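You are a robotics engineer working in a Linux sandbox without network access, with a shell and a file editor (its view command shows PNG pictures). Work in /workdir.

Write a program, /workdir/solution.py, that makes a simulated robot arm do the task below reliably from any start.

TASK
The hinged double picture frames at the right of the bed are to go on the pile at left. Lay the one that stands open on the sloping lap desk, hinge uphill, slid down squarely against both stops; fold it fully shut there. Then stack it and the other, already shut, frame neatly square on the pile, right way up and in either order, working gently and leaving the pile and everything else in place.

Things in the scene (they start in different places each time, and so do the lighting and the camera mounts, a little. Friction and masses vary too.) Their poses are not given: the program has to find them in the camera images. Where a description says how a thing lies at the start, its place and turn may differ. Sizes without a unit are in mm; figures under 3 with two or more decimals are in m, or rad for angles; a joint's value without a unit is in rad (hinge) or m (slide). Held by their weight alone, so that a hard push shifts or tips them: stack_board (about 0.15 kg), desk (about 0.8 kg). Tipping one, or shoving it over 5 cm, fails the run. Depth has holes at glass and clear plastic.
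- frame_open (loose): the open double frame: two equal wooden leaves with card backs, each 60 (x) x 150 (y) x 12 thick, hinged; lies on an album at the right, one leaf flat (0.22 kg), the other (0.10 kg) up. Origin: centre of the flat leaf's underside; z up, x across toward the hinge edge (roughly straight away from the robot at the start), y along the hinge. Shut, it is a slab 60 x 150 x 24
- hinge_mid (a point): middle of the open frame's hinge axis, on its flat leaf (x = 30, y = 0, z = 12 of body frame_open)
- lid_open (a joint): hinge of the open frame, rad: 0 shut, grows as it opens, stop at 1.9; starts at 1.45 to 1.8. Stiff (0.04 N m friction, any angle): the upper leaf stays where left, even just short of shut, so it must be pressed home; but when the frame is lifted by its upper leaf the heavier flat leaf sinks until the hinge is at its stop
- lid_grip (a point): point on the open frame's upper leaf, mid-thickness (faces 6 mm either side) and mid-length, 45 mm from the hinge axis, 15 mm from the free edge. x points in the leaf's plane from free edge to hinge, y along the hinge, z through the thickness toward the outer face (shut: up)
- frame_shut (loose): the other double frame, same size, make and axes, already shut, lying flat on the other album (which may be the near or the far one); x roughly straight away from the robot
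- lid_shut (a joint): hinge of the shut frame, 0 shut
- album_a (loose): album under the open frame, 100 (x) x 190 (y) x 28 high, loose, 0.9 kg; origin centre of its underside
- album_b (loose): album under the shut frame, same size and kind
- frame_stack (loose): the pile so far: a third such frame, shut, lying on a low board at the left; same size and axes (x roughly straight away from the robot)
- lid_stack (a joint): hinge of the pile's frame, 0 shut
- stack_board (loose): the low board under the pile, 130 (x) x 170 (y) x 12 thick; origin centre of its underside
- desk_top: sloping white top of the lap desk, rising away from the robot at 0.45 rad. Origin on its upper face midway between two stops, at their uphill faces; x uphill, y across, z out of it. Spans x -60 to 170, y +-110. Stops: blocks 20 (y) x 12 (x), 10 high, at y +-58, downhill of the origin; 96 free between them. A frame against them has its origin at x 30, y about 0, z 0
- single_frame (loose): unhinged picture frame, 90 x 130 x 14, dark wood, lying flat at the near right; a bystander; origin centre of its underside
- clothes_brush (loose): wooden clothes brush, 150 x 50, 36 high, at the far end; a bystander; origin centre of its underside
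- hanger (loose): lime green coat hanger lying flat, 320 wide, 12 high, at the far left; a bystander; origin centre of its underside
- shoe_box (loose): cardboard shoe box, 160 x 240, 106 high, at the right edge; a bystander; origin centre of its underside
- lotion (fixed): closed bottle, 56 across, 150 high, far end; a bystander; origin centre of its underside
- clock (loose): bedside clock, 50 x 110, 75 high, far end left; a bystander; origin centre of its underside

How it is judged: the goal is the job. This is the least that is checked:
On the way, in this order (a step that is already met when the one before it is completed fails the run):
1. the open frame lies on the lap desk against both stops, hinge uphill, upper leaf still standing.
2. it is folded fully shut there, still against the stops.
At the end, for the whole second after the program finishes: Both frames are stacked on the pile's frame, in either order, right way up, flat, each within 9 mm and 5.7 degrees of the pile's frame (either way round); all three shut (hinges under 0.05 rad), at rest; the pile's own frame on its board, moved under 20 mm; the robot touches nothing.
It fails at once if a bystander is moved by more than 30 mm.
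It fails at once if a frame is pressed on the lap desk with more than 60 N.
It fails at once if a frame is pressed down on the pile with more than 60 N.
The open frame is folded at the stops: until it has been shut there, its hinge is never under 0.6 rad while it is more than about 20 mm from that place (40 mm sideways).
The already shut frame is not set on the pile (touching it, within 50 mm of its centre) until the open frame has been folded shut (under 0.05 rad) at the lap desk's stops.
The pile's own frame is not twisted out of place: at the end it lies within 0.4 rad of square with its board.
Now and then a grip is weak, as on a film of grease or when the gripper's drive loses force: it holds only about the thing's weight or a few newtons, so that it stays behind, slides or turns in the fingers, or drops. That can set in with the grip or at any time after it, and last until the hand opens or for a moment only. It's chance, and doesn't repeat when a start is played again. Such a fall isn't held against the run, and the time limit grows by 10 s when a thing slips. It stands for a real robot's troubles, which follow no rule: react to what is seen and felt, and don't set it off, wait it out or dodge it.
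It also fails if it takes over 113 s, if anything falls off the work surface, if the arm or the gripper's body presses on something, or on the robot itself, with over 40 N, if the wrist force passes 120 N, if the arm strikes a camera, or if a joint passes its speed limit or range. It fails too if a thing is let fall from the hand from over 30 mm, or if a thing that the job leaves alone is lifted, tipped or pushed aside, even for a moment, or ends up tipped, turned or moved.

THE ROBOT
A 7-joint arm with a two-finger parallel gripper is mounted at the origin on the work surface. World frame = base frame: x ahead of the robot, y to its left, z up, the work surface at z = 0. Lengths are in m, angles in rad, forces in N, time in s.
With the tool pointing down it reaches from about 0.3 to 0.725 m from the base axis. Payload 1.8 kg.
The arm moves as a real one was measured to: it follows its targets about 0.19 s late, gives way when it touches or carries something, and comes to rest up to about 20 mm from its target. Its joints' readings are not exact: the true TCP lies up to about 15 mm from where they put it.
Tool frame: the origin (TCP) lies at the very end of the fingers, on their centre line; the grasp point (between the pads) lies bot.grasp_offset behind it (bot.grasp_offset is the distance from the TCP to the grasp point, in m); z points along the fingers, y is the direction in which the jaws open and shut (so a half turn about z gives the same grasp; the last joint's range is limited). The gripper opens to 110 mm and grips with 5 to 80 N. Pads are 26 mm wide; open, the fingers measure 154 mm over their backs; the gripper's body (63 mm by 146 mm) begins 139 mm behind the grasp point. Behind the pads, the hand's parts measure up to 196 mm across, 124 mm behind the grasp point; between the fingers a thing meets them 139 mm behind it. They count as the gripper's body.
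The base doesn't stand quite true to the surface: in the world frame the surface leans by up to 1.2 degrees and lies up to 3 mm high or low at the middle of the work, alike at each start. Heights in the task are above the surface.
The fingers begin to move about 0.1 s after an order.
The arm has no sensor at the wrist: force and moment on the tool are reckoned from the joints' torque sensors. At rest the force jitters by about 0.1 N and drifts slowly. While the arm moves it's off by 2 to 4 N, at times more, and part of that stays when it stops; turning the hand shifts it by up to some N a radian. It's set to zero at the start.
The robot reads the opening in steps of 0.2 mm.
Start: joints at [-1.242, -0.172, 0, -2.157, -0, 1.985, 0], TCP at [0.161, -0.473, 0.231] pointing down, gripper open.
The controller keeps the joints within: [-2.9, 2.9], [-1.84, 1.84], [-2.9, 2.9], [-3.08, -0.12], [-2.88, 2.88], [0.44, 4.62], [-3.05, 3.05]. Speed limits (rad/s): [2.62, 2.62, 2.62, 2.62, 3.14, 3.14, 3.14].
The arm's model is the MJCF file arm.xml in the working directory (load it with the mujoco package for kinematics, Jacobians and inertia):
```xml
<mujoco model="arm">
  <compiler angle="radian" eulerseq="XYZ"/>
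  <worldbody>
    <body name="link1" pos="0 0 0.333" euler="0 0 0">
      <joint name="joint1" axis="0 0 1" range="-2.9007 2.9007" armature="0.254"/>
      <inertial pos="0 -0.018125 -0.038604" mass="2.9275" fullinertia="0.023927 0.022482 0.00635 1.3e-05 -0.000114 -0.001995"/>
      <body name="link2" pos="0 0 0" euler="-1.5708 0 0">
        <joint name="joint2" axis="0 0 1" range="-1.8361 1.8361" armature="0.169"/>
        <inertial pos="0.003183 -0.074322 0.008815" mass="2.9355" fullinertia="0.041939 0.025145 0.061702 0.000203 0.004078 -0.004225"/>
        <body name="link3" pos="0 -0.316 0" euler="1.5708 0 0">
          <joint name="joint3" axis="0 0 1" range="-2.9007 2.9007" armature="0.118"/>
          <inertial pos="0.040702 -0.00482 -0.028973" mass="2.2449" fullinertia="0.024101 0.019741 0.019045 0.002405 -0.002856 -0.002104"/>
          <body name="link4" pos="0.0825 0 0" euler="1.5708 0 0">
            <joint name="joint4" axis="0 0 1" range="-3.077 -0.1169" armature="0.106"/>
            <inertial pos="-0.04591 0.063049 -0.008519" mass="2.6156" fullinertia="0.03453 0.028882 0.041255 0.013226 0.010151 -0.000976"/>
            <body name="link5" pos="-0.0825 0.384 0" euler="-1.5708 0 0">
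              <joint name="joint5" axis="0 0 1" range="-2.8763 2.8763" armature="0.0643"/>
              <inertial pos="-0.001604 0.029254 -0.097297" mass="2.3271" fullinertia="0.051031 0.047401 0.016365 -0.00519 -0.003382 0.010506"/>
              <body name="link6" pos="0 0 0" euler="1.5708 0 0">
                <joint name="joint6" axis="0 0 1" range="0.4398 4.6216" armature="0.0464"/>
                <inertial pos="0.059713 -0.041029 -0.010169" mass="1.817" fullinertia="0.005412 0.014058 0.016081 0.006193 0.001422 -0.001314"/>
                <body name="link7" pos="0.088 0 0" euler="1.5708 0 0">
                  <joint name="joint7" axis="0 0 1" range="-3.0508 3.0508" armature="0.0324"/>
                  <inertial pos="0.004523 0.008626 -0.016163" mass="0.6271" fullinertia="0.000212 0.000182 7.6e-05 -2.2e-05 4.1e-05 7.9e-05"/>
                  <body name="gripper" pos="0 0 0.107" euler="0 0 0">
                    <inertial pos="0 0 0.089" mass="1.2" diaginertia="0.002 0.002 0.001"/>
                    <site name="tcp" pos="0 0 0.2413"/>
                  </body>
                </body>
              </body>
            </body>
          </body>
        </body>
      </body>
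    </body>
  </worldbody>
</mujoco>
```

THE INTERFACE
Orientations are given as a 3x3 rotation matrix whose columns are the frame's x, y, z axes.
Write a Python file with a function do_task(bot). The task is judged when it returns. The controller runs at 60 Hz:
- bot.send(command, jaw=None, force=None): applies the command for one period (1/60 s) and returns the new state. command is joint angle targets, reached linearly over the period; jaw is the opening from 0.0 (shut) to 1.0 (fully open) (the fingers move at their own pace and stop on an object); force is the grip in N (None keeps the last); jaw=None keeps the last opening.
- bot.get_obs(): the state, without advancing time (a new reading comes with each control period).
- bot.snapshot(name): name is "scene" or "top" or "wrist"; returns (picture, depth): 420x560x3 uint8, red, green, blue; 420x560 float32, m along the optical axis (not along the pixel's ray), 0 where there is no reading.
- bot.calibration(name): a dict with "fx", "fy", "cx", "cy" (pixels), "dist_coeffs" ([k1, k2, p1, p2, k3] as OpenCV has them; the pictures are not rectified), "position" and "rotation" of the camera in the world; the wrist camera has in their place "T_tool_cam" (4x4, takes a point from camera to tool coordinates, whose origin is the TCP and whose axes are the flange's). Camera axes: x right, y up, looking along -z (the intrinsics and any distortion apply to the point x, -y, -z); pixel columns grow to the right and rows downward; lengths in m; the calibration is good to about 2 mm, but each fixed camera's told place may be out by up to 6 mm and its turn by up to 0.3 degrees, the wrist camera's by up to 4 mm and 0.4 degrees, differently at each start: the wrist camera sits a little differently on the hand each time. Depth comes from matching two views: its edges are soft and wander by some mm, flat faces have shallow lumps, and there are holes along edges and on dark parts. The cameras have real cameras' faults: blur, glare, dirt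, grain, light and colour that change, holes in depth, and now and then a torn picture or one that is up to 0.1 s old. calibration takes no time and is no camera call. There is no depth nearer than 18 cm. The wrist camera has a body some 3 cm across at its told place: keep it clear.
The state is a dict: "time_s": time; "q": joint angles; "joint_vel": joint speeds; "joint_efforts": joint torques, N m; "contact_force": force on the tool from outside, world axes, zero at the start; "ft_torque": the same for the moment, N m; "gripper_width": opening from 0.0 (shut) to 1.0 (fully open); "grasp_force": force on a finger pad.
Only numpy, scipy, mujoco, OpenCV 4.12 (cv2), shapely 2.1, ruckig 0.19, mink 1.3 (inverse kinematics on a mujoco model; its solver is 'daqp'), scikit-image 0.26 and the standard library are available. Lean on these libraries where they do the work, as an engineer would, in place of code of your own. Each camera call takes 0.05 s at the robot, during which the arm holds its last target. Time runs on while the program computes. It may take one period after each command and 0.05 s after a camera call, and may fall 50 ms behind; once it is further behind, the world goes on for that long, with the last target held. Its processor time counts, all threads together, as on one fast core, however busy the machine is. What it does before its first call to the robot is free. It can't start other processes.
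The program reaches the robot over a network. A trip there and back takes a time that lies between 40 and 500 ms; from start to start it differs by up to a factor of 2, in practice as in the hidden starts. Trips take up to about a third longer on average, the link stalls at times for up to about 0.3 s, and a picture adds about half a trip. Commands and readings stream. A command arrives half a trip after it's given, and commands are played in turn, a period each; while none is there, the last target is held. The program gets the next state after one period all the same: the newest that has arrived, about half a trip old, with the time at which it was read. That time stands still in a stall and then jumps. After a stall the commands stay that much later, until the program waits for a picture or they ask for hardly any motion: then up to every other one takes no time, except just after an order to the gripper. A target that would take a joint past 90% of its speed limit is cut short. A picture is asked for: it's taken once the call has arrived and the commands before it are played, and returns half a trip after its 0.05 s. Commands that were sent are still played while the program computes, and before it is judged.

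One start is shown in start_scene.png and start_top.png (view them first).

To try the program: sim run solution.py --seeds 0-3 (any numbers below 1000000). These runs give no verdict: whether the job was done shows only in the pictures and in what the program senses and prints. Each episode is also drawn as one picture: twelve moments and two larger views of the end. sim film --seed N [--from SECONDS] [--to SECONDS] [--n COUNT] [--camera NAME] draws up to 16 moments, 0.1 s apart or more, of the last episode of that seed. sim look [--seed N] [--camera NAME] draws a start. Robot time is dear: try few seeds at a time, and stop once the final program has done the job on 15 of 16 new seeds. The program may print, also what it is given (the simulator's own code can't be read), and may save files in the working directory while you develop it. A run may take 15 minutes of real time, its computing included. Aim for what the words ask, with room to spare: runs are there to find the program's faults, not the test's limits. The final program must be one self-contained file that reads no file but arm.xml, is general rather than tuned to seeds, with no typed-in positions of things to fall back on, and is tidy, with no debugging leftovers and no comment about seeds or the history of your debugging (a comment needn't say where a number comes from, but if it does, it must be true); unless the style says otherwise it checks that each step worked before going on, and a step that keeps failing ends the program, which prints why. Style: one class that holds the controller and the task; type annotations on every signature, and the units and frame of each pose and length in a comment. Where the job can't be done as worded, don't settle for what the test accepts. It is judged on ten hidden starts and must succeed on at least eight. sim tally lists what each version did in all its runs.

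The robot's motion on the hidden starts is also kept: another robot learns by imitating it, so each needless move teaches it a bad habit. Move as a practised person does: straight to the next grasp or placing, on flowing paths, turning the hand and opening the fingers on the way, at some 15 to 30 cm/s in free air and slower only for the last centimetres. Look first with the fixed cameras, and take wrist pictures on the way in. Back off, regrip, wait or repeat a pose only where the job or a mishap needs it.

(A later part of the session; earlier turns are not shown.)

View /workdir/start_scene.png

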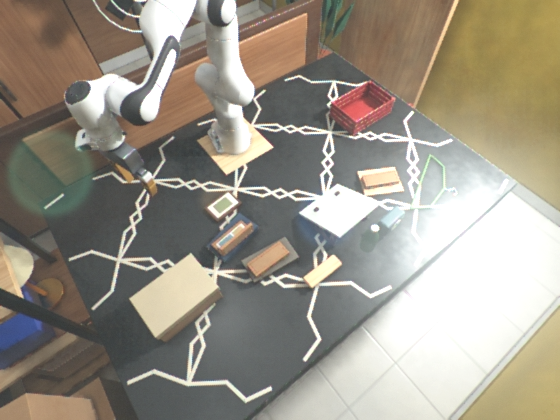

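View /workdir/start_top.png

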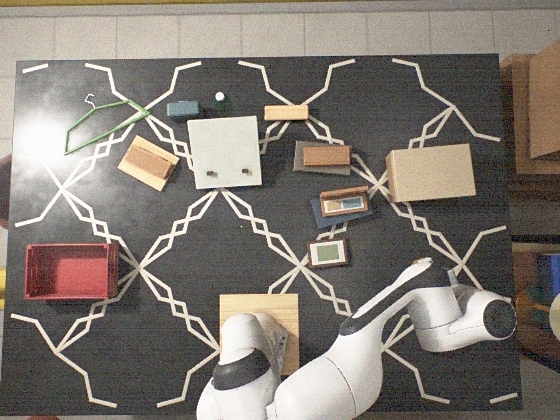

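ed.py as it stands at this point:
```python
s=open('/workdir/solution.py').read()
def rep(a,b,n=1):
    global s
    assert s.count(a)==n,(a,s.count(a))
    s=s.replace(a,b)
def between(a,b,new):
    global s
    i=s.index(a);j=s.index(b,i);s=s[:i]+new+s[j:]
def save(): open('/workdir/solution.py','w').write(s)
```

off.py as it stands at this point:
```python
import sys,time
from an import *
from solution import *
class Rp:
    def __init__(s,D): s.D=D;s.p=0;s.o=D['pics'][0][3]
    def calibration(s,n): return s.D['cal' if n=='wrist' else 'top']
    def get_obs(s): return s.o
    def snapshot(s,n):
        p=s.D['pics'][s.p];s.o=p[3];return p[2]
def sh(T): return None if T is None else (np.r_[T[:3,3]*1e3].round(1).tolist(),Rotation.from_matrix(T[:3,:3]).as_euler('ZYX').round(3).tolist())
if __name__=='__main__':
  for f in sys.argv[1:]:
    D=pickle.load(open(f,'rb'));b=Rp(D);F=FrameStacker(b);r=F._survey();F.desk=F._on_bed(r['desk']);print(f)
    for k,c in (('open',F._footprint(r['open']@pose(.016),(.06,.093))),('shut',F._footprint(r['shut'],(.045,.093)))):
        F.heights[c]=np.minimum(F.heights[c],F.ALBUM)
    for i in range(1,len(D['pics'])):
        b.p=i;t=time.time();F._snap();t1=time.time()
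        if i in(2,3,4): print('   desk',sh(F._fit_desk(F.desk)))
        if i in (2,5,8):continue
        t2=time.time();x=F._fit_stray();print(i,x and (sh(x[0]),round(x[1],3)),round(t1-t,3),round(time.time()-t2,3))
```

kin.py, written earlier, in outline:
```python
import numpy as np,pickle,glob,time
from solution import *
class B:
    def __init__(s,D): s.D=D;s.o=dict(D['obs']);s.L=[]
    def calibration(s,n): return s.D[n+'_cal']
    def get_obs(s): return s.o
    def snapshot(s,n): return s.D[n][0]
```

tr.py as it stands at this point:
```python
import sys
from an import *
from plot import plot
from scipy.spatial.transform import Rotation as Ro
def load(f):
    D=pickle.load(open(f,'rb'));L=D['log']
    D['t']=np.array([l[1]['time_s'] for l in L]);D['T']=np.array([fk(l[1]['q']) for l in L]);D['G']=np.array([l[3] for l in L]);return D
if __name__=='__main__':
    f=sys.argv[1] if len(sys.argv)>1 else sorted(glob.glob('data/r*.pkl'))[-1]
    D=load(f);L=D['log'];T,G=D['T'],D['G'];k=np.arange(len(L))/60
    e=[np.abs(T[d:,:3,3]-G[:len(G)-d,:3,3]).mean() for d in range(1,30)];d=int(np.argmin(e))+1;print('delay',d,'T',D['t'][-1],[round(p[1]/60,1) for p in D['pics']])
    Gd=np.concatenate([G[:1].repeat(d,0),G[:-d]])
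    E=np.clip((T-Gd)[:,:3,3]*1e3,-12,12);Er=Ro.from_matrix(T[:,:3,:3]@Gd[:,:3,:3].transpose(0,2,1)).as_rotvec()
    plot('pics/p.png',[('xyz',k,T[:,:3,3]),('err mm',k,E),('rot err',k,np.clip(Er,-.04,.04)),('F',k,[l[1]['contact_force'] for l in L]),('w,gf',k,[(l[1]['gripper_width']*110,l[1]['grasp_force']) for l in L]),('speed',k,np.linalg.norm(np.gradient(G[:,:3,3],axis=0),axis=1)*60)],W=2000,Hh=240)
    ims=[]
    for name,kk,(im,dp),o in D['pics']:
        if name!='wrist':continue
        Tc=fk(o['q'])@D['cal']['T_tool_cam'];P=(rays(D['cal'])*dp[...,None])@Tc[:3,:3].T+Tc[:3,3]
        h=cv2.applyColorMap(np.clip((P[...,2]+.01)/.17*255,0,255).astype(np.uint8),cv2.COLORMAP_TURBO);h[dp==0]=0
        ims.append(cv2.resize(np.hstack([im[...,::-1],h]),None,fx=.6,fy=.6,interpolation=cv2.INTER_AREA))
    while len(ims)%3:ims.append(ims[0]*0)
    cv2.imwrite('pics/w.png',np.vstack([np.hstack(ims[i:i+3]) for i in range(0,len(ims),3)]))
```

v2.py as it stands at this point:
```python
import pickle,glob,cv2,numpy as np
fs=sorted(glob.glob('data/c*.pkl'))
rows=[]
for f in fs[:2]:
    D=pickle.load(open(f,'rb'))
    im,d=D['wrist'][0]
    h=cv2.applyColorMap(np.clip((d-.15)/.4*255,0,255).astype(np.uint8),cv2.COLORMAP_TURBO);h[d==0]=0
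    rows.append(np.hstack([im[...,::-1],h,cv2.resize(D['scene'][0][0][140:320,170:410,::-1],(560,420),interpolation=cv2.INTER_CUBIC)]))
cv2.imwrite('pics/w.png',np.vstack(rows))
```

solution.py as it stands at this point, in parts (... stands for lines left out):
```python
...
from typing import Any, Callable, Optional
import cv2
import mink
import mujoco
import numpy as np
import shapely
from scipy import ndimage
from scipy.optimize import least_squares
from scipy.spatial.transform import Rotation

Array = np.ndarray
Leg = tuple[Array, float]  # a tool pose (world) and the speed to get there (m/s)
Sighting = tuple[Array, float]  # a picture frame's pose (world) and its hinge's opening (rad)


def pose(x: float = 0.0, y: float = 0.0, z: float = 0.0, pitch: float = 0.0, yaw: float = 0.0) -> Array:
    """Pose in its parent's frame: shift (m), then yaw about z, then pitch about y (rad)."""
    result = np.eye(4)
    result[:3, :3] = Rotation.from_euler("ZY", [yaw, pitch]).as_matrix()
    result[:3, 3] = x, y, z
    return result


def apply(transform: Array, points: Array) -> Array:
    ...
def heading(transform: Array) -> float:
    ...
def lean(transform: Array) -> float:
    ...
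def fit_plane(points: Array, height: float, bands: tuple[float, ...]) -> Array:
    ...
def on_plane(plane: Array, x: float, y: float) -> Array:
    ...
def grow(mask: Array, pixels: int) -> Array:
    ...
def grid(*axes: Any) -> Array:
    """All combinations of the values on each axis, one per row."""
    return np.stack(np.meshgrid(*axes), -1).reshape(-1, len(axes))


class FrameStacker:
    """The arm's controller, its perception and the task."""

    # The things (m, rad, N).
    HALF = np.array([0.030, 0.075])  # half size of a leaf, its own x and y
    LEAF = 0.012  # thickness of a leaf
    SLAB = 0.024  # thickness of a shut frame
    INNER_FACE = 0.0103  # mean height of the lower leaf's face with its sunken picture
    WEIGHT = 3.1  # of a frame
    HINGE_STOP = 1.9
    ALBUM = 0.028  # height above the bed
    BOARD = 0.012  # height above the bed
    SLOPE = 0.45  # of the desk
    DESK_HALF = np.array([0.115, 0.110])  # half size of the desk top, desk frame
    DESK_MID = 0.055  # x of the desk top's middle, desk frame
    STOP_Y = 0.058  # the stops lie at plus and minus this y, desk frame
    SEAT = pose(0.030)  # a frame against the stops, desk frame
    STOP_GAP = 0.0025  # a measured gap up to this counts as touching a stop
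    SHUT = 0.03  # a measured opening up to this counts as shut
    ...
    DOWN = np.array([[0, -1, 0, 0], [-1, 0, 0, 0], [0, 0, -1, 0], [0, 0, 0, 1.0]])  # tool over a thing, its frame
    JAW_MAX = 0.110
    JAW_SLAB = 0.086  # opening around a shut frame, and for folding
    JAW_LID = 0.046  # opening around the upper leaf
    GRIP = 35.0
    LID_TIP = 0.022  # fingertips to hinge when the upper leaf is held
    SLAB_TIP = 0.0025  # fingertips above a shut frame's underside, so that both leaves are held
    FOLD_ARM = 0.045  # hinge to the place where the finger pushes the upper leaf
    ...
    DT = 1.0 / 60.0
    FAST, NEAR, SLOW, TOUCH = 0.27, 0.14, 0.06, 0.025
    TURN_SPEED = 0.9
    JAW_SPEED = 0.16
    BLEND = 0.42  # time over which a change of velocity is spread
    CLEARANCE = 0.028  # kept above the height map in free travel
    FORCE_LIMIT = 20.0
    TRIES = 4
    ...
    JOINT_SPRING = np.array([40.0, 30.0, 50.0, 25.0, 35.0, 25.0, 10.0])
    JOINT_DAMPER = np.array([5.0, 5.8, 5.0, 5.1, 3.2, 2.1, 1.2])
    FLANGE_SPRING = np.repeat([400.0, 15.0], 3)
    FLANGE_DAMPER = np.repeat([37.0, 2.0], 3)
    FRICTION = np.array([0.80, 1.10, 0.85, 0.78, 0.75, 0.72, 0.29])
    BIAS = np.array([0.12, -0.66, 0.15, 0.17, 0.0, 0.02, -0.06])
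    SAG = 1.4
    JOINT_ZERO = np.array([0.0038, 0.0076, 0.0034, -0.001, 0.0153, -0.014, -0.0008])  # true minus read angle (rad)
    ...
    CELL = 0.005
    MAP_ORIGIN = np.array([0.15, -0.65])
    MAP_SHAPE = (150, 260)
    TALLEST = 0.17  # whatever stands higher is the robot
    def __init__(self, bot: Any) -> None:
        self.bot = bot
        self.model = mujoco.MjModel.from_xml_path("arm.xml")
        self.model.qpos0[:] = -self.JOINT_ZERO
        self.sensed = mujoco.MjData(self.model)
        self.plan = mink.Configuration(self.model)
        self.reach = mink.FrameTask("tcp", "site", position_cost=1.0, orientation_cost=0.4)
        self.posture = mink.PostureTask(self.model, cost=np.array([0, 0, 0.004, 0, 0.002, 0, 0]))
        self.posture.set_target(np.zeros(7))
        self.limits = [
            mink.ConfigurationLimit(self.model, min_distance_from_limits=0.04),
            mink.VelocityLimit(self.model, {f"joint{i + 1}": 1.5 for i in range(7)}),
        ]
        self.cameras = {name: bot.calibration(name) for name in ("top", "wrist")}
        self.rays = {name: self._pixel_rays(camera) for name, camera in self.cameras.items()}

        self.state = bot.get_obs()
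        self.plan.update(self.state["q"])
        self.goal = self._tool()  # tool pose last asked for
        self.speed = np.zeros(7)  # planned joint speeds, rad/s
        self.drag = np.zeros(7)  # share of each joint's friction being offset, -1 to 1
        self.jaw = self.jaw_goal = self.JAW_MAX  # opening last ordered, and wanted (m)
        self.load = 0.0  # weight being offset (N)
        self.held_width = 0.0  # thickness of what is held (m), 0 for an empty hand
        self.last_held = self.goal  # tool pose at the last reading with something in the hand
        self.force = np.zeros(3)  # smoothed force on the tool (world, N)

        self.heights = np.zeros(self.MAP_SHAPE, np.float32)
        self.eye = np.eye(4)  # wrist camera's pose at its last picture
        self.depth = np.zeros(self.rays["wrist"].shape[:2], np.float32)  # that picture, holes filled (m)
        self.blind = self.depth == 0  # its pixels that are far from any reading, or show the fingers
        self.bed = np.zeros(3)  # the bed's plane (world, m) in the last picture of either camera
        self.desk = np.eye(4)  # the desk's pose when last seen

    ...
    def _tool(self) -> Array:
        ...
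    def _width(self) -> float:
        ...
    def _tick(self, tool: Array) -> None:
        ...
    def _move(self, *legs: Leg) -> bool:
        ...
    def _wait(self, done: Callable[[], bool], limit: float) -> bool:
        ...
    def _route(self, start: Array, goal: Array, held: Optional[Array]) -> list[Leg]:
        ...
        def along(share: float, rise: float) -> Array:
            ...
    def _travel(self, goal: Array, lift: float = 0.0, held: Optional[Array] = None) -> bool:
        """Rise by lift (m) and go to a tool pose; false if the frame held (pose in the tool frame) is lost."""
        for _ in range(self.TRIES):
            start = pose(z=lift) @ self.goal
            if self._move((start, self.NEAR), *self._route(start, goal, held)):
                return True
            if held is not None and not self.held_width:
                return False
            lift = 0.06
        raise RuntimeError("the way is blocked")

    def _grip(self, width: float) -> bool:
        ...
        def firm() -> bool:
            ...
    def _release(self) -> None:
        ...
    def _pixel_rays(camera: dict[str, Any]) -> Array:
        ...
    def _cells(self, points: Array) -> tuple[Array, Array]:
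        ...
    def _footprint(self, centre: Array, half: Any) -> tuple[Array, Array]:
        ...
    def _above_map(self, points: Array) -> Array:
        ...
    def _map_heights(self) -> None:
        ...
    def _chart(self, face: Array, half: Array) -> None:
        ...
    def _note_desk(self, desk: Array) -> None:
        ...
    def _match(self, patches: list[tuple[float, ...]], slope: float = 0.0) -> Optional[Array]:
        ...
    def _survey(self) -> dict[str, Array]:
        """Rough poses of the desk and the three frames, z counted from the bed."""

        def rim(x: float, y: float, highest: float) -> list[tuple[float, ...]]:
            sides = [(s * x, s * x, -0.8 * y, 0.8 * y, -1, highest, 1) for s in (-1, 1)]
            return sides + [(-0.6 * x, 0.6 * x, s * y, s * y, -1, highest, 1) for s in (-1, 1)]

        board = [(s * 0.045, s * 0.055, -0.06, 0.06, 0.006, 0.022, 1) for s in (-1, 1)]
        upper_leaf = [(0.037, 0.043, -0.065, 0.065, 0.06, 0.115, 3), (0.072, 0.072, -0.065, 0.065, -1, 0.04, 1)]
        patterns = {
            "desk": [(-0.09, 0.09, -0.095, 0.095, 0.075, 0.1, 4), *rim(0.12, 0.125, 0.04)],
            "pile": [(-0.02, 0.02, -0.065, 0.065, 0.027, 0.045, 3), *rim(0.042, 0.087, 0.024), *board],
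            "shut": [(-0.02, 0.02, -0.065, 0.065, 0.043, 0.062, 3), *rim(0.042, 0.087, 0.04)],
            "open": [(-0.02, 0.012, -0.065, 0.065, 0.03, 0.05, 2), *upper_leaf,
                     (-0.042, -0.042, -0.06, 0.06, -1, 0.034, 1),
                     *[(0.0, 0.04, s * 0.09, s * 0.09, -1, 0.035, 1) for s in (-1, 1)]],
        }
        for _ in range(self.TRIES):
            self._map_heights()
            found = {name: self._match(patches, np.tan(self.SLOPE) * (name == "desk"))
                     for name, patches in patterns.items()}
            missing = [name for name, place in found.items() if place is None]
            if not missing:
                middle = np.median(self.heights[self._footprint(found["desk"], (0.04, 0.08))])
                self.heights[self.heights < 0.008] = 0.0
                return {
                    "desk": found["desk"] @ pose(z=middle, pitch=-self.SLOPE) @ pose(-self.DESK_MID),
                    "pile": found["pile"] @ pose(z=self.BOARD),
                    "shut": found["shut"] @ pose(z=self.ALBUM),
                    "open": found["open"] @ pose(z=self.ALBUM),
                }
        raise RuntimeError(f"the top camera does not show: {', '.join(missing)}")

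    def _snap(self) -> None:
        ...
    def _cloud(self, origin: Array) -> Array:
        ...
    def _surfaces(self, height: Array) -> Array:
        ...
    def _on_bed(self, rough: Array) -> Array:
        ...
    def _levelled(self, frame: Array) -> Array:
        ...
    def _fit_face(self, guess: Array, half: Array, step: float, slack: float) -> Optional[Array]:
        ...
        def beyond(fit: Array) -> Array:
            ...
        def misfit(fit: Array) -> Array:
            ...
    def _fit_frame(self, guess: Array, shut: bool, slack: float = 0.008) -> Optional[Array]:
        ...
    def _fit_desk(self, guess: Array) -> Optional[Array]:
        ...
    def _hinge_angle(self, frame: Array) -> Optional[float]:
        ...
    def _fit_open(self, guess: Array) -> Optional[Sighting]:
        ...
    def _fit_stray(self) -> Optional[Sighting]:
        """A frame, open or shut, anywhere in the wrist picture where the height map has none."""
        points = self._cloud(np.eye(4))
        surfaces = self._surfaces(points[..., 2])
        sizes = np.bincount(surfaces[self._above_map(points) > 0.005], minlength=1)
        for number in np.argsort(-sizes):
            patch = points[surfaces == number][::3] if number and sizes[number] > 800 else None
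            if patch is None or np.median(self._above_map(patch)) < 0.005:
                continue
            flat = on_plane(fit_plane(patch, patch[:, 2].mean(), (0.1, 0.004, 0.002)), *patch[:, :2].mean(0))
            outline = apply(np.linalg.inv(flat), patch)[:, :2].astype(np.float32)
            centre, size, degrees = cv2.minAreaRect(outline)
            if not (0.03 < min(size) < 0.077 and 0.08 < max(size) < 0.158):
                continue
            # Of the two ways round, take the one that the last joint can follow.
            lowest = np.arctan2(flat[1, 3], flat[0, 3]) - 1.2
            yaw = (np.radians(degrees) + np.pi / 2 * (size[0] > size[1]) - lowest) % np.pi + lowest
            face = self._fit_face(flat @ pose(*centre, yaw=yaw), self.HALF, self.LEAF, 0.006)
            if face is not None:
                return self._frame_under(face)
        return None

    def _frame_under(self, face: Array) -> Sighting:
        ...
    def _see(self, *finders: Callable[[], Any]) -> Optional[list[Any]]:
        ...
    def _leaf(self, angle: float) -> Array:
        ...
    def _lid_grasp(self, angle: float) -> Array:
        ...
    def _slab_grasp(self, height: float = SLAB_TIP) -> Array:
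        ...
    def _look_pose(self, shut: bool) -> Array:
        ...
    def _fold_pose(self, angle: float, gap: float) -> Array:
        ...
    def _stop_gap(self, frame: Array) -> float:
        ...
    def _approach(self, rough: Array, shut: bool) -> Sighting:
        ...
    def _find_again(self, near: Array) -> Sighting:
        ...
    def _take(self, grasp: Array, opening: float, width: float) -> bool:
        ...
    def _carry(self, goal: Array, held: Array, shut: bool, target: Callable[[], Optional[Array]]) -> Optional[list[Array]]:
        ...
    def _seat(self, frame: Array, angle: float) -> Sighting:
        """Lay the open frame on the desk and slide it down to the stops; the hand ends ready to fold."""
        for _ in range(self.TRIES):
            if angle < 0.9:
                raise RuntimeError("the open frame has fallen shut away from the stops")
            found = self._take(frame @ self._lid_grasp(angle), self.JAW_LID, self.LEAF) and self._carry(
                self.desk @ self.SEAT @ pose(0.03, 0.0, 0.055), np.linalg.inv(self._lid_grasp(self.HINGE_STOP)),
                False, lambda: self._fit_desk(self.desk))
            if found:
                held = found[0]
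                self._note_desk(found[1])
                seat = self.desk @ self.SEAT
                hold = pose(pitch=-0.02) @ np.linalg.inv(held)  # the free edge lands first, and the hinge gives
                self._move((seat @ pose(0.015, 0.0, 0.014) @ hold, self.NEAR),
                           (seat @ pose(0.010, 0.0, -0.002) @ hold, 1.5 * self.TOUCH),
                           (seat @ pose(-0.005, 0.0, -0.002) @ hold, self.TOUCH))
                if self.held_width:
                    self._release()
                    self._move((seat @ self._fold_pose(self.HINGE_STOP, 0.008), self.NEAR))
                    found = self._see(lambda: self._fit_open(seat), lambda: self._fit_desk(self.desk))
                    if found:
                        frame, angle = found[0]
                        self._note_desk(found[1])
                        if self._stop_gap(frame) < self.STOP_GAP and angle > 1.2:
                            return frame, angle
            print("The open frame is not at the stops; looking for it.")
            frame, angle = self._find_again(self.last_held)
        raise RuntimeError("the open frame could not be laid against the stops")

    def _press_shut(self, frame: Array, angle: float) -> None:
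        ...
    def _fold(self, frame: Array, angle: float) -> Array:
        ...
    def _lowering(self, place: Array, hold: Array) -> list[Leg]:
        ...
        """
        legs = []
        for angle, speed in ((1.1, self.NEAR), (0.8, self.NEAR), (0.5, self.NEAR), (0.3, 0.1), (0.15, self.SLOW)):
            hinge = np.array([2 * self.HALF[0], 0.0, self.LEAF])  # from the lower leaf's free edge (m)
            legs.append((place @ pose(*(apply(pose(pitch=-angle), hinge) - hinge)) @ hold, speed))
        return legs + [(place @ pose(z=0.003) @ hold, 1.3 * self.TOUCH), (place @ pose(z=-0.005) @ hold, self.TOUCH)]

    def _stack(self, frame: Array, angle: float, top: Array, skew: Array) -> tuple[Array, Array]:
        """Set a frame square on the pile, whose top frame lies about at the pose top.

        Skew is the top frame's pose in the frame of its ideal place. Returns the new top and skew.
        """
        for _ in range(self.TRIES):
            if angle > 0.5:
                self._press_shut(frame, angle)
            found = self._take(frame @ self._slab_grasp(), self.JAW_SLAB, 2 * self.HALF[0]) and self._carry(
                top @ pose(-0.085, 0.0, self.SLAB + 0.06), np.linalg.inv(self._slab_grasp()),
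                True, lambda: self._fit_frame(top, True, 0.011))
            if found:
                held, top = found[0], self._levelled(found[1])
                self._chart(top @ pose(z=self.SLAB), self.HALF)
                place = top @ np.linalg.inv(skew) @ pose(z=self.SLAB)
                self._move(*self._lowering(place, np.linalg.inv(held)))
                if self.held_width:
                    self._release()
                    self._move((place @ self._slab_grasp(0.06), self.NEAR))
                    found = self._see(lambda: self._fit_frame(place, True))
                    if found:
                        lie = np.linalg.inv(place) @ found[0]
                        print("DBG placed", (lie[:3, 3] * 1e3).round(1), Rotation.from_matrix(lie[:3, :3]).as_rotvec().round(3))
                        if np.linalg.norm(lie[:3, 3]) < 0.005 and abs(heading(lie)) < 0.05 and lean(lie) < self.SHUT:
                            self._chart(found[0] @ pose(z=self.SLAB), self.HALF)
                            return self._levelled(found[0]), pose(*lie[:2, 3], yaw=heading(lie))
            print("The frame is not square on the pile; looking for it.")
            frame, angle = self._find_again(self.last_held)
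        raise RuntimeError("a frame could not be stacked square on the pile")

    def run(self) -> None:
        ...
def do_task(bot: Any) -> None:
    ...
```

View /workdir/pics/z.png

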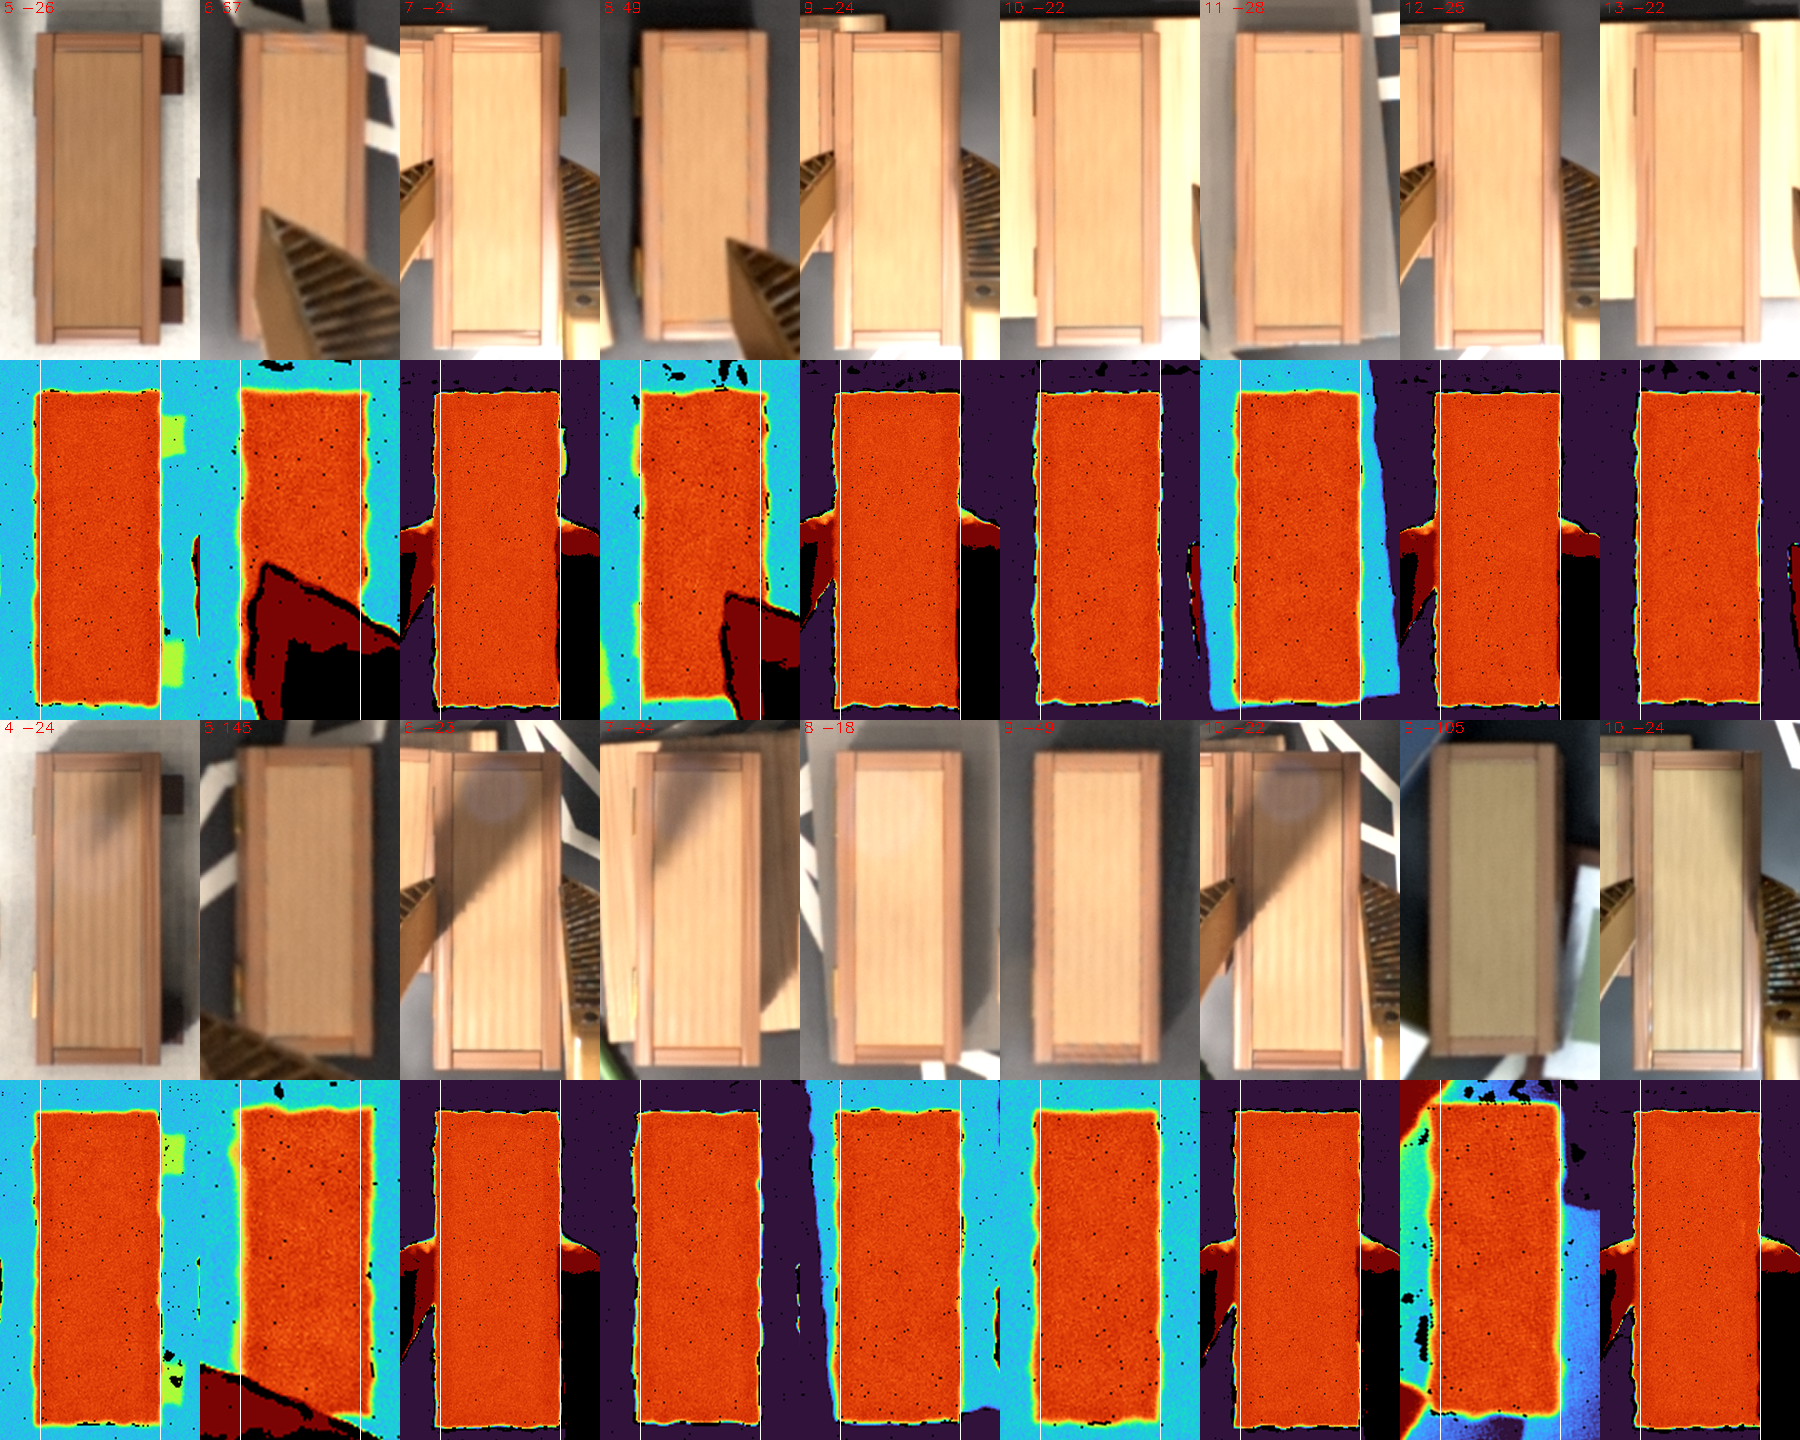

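```bash
cd /workdir; python - <<'E'
from ed import *
rep('''    def _see(''','''    def _knuckles(self, frame: Array) -> float:
        """How far (m) a shut frame's -x side bulges where the hinge has its knuckles."""
        x, y, z = self._cloud(frame)[~self.blind].T
        side = (np.abs(x + self.HALF[0]) < 0.008) & (np.abs(y) < 0.07) & (z > 0.009) & (z < 0.03)
        strips = np.arange(-0.068, 0.07, 0.002)
        reach = np.full(len(strips), np.nan)
        np.fmax.at(reach, np.abs(y[side, None] - strips).argmin(1), -x[side])
        from_knuckle = np.abs(np.abs(strips) - self.KNUCKLE_Y)
        return float(np.nanmedian(reach[from_knuckle < 0.009]) - np.nanmedian(reach[from_knuckle > 0.015]))

    def _see(''')
rep('''    HINGE_STOP = 1.9
''','''    HINGE_STOP = 1.9
    KNUCKLE_Y = 0.045  # the hinge's two knuckles stand out at plus and minus this y, own frame
''')
save()
E
cat > kn.py <<'E'
from off import *
for f in sorted(glob.glob('data/r*.pkl')):
    D=pickle.load(open(f,'rb'));b=Rp(D);F=FrameStacker(b);r=F._survey();o=[]
    for i in range(5,len(D['pics'])):
        b.p=i;F._snap();w=F._width()
        if w<.03 or w>.1: continue
        for h in ([.0025] if w<.07 else [.06,.085]):
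            T=F._fit_frame(F._tool()@np.linalg.inv(F._slab_grasp(h)),True,.011)
            if T is not None: o.append(f'{h:.2f}:{F._knuckles(T)*1e3:.1f}/{F._knuckles(T@pose(yaw=np.pi))*1e3:.1f}')
    print(f,*o)
E
python kn.py
```

```text
data/r23088429.pkl 0.00:8.2/7.0 0.06:0.2/1.3 0.09:-0.0/1.6 0.00:7.6/7.7 0.06:-0.4/1.3
data/r23131889.pkl
data/r23168414.pkl 0.00:5.5/6.8 0.06:-0.2/1.6 0.09:-0.5/0.2 0.00:6.3/7.3 0.06:-0.2/1.5
data/r23169104.pkl 0.00:6.6/7.2 0.06:0.3/2.1 0.09:0.0/0.8 0.00:6.7/6.9 0.06:0.9/0.8
data/r23169349.pkl 0.00:5.5/8.8 0.06:0.0/1.1 0.09:-0.7/1.2 0.00:6.3/8.4 0.06:-0.1/0.9
data/r23498615.pkl
data/r23498725.pkl
data/r23499383.pkl
data/r23613434.pkl 0.00:7.7/5.3 0.06:0.2/1.8 0.09:-0.2/0.8 0.00:7.4/5.9 0.06:0.1/1.1
data/r23613837.pkl 0.00:2.5/10.8 0.06:-0.0/0.8 0.09:-0.3/1.1 0.00:1.9/2.3 0.06:-0.4/1.6
data/r23614482.pkl 0.00:6.9/7.1 0.06:0.4/0.3 0.09:0.0/0.8 0.00:6.0/6.1 0.06:0.1/0.2
data/r23746872.pkl 0.06:-0.1/0.8 0.00:4.7/11.0 0.06:-0.1/1.5 0.09:-0.5/1.4 0.00:4.8/9.4 0.06:0.3/1.6
data/r23856780.pkl 0.06:2.1/0.1 0.00:5.1/7.5 0.00:4.6/8.4 0.06:0.1/0.8 0.09:-0.2/0.3 0.00:3.3/9.4 0.06:0.3/0.6
data/r23941854.pkl 0.00:2.0/3.4 0.06:-0.0/1.6 0.09:0.5/0.3 0.00:3.6/3.6 0.06:0.0/1.0
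```

```bash
cd /workdir; python - <<'E'
from ed import *
rep("(z > 0.009) & (z < 0.03)","(z > 0.011) & (z < 0.03)")
rep('''def pose(x: float = 0.0, y: float = 0.0, z: float = 0.0, pitch: float = 0.0, yaw: float = 0.0) -> Array:
    """Pose in its parent's frame: shift (m), then yaw about z, then pitch about y (rad)."""''','''def pose(x: float = 0.0, y: float = 0.0, z: float = 0.0,
         pitch: float = 0.0, yaw: float = 0.0, roll: float = 0.0) -> Array:
    """Pose in its parent's frame: shift (m), then yaw about z, pitch about y and roll about x (rad)."""''')
rep('from_euler("ZY", [yaw, pitch])','from_euler("ZYX", [yaw, pitch, roll])')
rep("flat[0, 3]) - 1.2","flat[0, 3]) - 1.35")
rep('''    def _stack(''','''    def _hinge_side(self, frame: Array) -> float:
        """Look closely at a shut frame: 1 if its hinge is on the +x side of this pose, -1 if on the other."""
        self._move((frame @ pose(-0.01) @ self._slab_grasp(0.055), self.NEAR))
        found = self._see(lambda: self._fit_frame(frame, True))
        print("DBG knuckles", found and self._knuckles(found[0]))
        return -1.0 if found and self._knuckles(found[0]) > 0.002 else 1.0

    def _free_spot(self, near: Array) -> Array:
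        """The closest pose on the bed with room for a frame, and for the hand leaning to either side."""
        probes = grid(np.arange(-0.11, 0.111, 0.01), np.arange(-0.36, 0.361, 0.015))
        room = 0.01 + np.maximum((np.abs(probes) - [0.07, 0.1]) * [1.5, 0.55], 0.0).max(1)
        spots = grid(np.arange(0.29, 0.6, 0.015), np.arange(-0.25, 0.4, 0.02))
        spots = spots[(self.heights[self._cells(spots[:, None] + probes)] < room).all(1)]
        if not len(spots):
            raise RuntimeError("the frame lies upside down and there is no room to turn it over")
        return on_plane(self.bed, *spots[np.linalg.norm(spots - near[:2, 3], axis=1).argmin()])

    def _turn_over(self, frame: Array) -> Sighting:
        """Turn a shut frame end over end on a free part of the bed, in two quarter turns."""
        print("The frame has rolled upside down; turning it over.")
        spot, width, grasp = self._free_spot(frame), 2 * self.HALF[0], self._slab_grasp()

        def leaning(roll: float, height: float) -> Array:
            return spot @ pose(z=height, roll=roll) @ self.DOWN  # fingertips at the frame's centre

        def centre(turn: float) -> float:
            return self.HALF[1] * abs(np.sin(turn)) + self.LEAF * abs(np.cos(turn))  # height (m) when on the bed

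        going = (self._take(frame @ grasp, self.JAW_SLAB, width)
                 and self._travel(spot @ pose(z=0.035) @ grasp, 0.03, np.linalg.inv(grasp))
                 and self._move((spot @ pose(z=0.008) @ grasp, self.SLOW), (spot @ pose(z=-0.003) @ grasp, self.TOUCH)))
        steps = np.linspace(0.0, np.pi / 2, 7)
        for turn in (0.0, np.pi / 2):
            if going:
                self._release()
                swing = [(leaning(np.pi / 4 - step, centre(turn + step) + 0.012), self.NEAR) for step in steps]
                going = (self._move((pose(z=0.012) @ self.goal, self.SLOW), swing[0],
                                    (leaning(np.pi / 4, centre(turn)), self.SLOW))
                         and self._grip(width)
                         and self._move(*swing, (leaning(-np.pi / 4, centre(turn + np.pi / 2) - 0.002), self.TOUCH)))
        if not going:
            raise RuntimeError("the frame slipped while it was being turned over")
        return self._find_again(spot)

    def _stack(''')
rep('''        for _ in range(self.TRIES):
            if angle > 0.5:
''','''        side = 1.0  # the sign of x at the hinge when the frame at this pose is the right way up
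        for _ in range(self.TRIES):
            if angle > 0.5:
''')
rep('''            frame, angle = self._find_again(self.last_held)
        raise RuntimeError("a frame could''','''            taken, toward_hinge = frame, -side * self.last_held[:3, 1]
            frame, angle = self._find_again(self.last_held)
            if angle < 0.3 and np.linalg.norm(frame[:3, 3] - taken[:3, 3]) > 0.025:
                side = self._hinge_side(frame)  # both faces look alike, but a roll swaps the hinge's side
                if side * frame[:3, 0] @ toward_hinge < 0:
                    frame, angle = self._turn_over(frame)
        raise RuntimeError("a frame could''')
save()
E
cat > kin2.py <<'E'
from kin import *
for f in sorted(glob.glob('data/c*.pkl')):
    b=B(pickle.load(open(f,'rb')));F=b.f=FrameStacker(b);r=F._survey()
    for near in (pose(.38,.3),pose(.4,-.1)):
        s=F._free_spot(near);F._move((s@F._slab_grasp(.1),.27));F._move((s@F._slab_grasp(),.1));n=len(b.L)
        F._grip=lambda w:True;F._take=lambda *a:True;F._find_again=lambda s:0
        F._turn_over(s);L=np.array(b.L[n:])
        print(s[:2,3],L[:,:7].min(0),L[:,:7].max(0),L[:,14:].max(0),abs(np.diff(L[:,7:14],axis=0)).max().round(3)*60,len(L)/60)
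E
python kin2.py | grep -v rolled
```

```text
[ 0.29 -0.13] [-0.975 -0.691 -0.367 -3.037 -1.084  1.816  0.309] [ 0.168  0.249  1.301 -2.402  0.508  2.726  2.746] [0.005 0.01 ] 7.62 12.166666666666666
[ 0.29 -0.13] [-0.975 -0.691 -0.367 -3.037 -1.084  1.816  0.309] [ 0.168  0.249  1.301 -2.402  0.508  2.726  2.746] [0.005 0.01 ] 7.62 12.166666666666666
[0.335 0.25 ] [ 0.14  -0.485 -1.658 -2.886 -0.472  1.657  0.543] [ 1.822  0.514  0.545 -1.95   1.281  2.823  2.796] [0.025 0.083] 18.6 12.2
[ 0.32 -0.07] [-1.002 -0.576 -0.379 -2.957 -0.975  1.884  0.349] [ 0.364  0.203  1.395 -2.482  0.626  2.727  2.772] [0.006 0.011] 13.98 12.216666666666667
[0.29 0.13] [-0.105 -0.705 -1.156 -3.037 -0.547  1.814  0.404] [ 0.88   0.239  0.441 -2.412  1.036  2.725  2.834] [0.005 0.012] 6.54 12.166666666666666
[0.29 0.03] [-0.488 -0.738 -1.684 -3.037 -0.728  1.933  0.503] [ 0.998  0.094  0.985 -2.647  0.669  2.632  2.829] [0.004 0.007] 10.98 12.166666666666666
[0.305 0.19 ] [-0.028 -0.592 -1.351 -3.009 -0.492  1.731  0.454] [ 1.281  0.36   0.663 -2.206  1.21   2.797  2.823] [0.008 0.027] 5.7 12.183333333333334
[ 0.395 -0.03 ] [-0.688 -0.323 -0.378 -2.747 -0.979  1.919  0.441] [ 0.428  0.269  0.998 -2.376  0.747  2.697  2.731] [0.007 0.015] 12.06 12.166666666666666
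Traceback (most recent call last):
  File "/workdir/kin2.py", line 5, in <module>
    s=F._free_spot(near);F._move((s@F._slab_grasp(.1),.27));F._move((s@F._slab_grasp(),.1));n=len(b.L)
  File "/workdir/solution.py", line 761, in _free_spot
    raise RuntimeError("the frame lies upside down and there is no room to turn it over")
RuntimeError: the frame lies upside down and there is no room to turn it over
```

```bash
cd /workdir; python - <<'E'
from ed import *
rep('''        room = 0.01 + np.maximum((np.abs(probes) - [0.07, 0.1]) * [1.5, 0.55], 0.0).max(1)
''','''        across, along = np.abs(probes).T
        room = np.maximum(np.interp(across, [0.07, 0.11], [0.01, 0.07]),
                          np.interp(along, [0.1, 0.14, 0.26, 0.36], [0.01, 0.06, 0.075, 0.15]))  # free height (m)
''')
save()
E
cp solution.py keep.py
for w in "0.01, 0, 0.002" "0.01, 0, 0.001"; do echo $w; sed "s/0.004, 0, 0.002/$w/" keep.py > solution.py; python kin2.py | grep -v rolled; python kin.py | tail -8; done; cp keep.py solution.py
```

```text
0.01, 0, 0.002
[ 0.305 -0.11 ] [-0.85  -0.608 -0.183 -3.005 -1.043  1.845  0.338] [ 0.307  0.237  1.105 -2.424  0.535  2.727  2.752] [0.006 0.012] 12.180000000000001 12.166666666666666
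[ 0.32 -0.15] [-1.068 -0.52  -0.229 -2.962 -1.163  1.8    0.351] [ 0.157  0.32   1.229 -2.287  0.496  2.722  2.723] [0.011 0.02 ] 12.180000000000001 12.166666666666666
[0.335 0.21 ] [-0.194 -0.425 -1.459 -2.902 -0.536  1.688  0.448] [ 1.504  0.44   0.894 -2.078  1.33   2.777  2.78 ] [0.017 0.047] 15.18 12.2
[ 0.32 -0.09] [-0.795 -0.557 -0.166 -2.956 -0.996  1.865  0.356] [ 0.352  0.232  1.077 -2.437  0.579  2.727  2.746] [0.006 0.011] 15.3 12.216666666666667
[0.29 0.15] [-0.203 -0.659 -1.138 -3.037 -0.5    1.797  0.412] [ 0.916  0.271  0.556 -2.358  1.101  2.745  2.826] [0.004 0.012] 9.66 12.166666666666666
[ 0.29 -0.01] [-0.691 -0.717 -0.167 -3.037 -0.772  1.936  0.334] [ 0.615  0.077  0.621 -2.678  0.694  2.651  2.796] [0.003 0.006] 6.4799999999999995 12.2
[0.305 0.19 ] [-0.055 -0.56  -1.303 -3.007 -0.469  1.745  0.447] [ 1.229  0.36   0.689 -2.209  1.222  2.792  2.813] [0.009 0.015] 10.559999999999999 12.183333333333334
[0.395 0.01 ] [-0.503 -0.321 -0.439 -2.751 -0.792  1.954  0.462] [ 0.524  0.242  0.274 -2.42   0.796  2.698  2.684] [0.002 0.007] 5.34 12.166666666666666
(0.45, 0, 0) [-0.158 -0.434  0.364 -3.037  0.722  3.072  1.065] [0.001 0.001] err [0.012 0.026] v 1.500000000000008 vc 7.020419273503736 0.56
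(0.45, 0, 0.2) [ 0.061 -0.433 -0.01  -3.037  0.606  3.054  0.824] [0. 0.] err [0.006 0.012] v 1.5000000000000013 vc 7.424786789011324 0.53
(0.46, 0.13, -0.2) [ 0.296 -0.304  0.022 -2.856 -0.878  2.874  2.896] [0. 0.] err [0. 0.] v 0.997734657638154 vc 1.065431744202705 0.55
(0.46, 0.13, 0.2) [ 0.205 -0.34   0.033 -2.991 -0.269  3.123  1.87 ] [0. 0.] err [0. 0.] v 0.95056475053374 vc 1.4273893428833562 0.6
(0.46, -0.04, 0.2) [-0.02  -0.384 -0.043 -2.973  0.719  3.012  0.607] [0. 0.] err [0. 0.] v 1.5000000000000013 vc 1.9664568075562183 0.56
(0.48, 0.125, -0.12) [ 0.224 -0.261  0.023 -2.834 -0.857  2.95   2.745] [0. 0.] err [0. 0.] v 0.9673198408440165 vc 1.1456024100709339 0.57
(0.52, 0.13, -0.2) [ 0.258 -0.138  0.01  -2.689 -0.869  2.891  2.842] [0. 0.] err [0. 0.] v 1.120369862791274 vc 1.2014953308984122 0.55
(0.64, 0.13, -0.2) [ 0.234  0.147 -0.01  -2.345 -0.699  2.865  2.627] [0. 0.] err [0. 0.] v 1.0618495708077236 vc 1.1485431408099978 0.66
0.01, 0, 0.001
[ 0.305 -0.11 ] [-0.849 -0.608 -0.191 -3.005 -1.043  1.845  0.337] [ 0.312  0.237  1.107 -2.424  0.536  2.727  2.752] [0.006 0.012] 11.52 12.166666666666666
[ 0.32 -0.15] [-1.069 -0.52  -0.236 -2.962 -1.163  1.8    0.35 ] [ 0.163  0.32   1.23  -2.286  0.497  2.722  2.723] [0.011 0.02 ] 12.06 12.166666666666666
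[0.335 0.21 ] [-0.195 -0.425 -1.459 -2.902 -0.536  1.688  0.448] [ 1.503  0.44   0.895 -2.078  1.331  2.776  2.781] [0.017 0.047] 15.120000000000001 12.2
[ 0.32 -0.09] [-0.794 -0.558 -0.174 -2.956 -0.997  1.865  0.355] [ 0.356  0.232  1.082 -2.437  0.58   2.727  2.746] [0.006 0.011] 15.36 12.216666666666667
[0.29 0.15] [-0.21  -0.659 -1.137 -3.037 -0.501  1.797  0.412] [ 0.915  0.271  0.558 -2.358  1.102  2.745  2.827] [0.004 0.012] 9.72 12.166666666666666
[ 0.29 -0.01] [-0.692 -0.718 -0.175 -3.037 -0.772  1.936  0.334] [ 0.618  0.077  0.625 -2.678  0.694  2.65   2.796] [0.003 0.006] 6.6 12.2
[0.305 0.19 ] [-0.055 -0.56  -1.303 -3.007 -0.471  1.745  0.447] [ 1.228  0.36   0.69  -2.209  1.222  2.792  2.814] [0.009 0.015] 10.559999999999999 12.183333333333334
[0.395 0.01 ] [-0.502 -0.321 -0.438 -2.751 -0.794  1.954  0.461] [ 0.523  0.242  0.28  -2.42   0.797  2.698  2.684] [0.002 0.007] 5.34 12.166666666666666
(0.45, 0, 0) [-0.158 -0.434  0.365 -3.037  0.724  3.072  1.064] [0.001 0.001] err [0.012 0.026] v 1.500000000000008 vc 5.9977891560455365 0.88
(0.45, 0, 0.2) [ 0.055 -0.432 -0.001 -3.036  0.62   3.053  0.815] [0. 0.] err [0.006 0.012] v 1.5000000000000013 vc 7.630341634811413 0.79
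(0.46, 0.13, -0.2) [ 0.31  -0.304  0.007 -2.855 -0.887  2.871  2.903] [0. 0.] err [0. 0.] v 1.0239205093208115 vc 1.0946686405120043 0.62
(0.46, 0.13, 0.2) [ 0.211 -0.339  0.02  -2.99  -0.295  3.122  1.888] [0. 0.] err [0. 0.] v 0.9219563975668077 vc 1.3904727815718188 0.6
(0.46, -0.04, 0.2) [-0.04  -0.382 -0.018 -2.969  0.748  3.007  0.586] [0. 0.] err [0. 0.] v 1.5000000000000013 vc 1.981707155325445 0.62
(0.48, 0.125, -0.12) [ 0.238 -0.261  0.008 -2.832 -0.867  2.947  2.752] [0. 0.] err [0. 0.] v 0.9927955650307407 vc 1.1424094788639039 0.87
(0.52, 0.13, -0.2) [ 0.265 -0.138  0.003 -2.689 -0.871  2.89   2.843] [0. 0.] err [0. 0.] v 1.133739492511584 vc 1.2161628392423562 0.67
(0.64, 0.13, -0.2) [ 0.227  0.147 -0.003 -2.344 -0.701  2.865  2.629] [0. 0.] err [0. 0.] v 1.0622024762009785 vc 1.1489961103338875 0.72
Traceback (most recent call last):
  File "/workdir/kin2.py", line 5, in <module>
    s=F._free_spot(near);F._move((s@F._slab_grasp(.1),.27));F._move((s@F._slab_grasp(),.1));n=len(b.L)
  File "/workdir/solution.py", line 763, in _free_spot
    raise RuntimeError("the frame lies upside down and there is no room to turn it over")
RuntimeError: the frame lies upside down and there is no room to turn it over
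Traceback (most recent call last):
  File "/workdir/kin2.py", line 5, in <module>
    s=F._free_spot(near);F._move((s@F._slab_grasp(.1),.27));F._move((s@F._slab_grasp(),.1));n=len(b.L)
  File "/workdir/solution.py", line 763, in _free_spot
    raise RuntimeError("the frame lies upside down and there is no room to turn it over")
RuntimeError: the frame lies upside down and there is no room to turn it over
```

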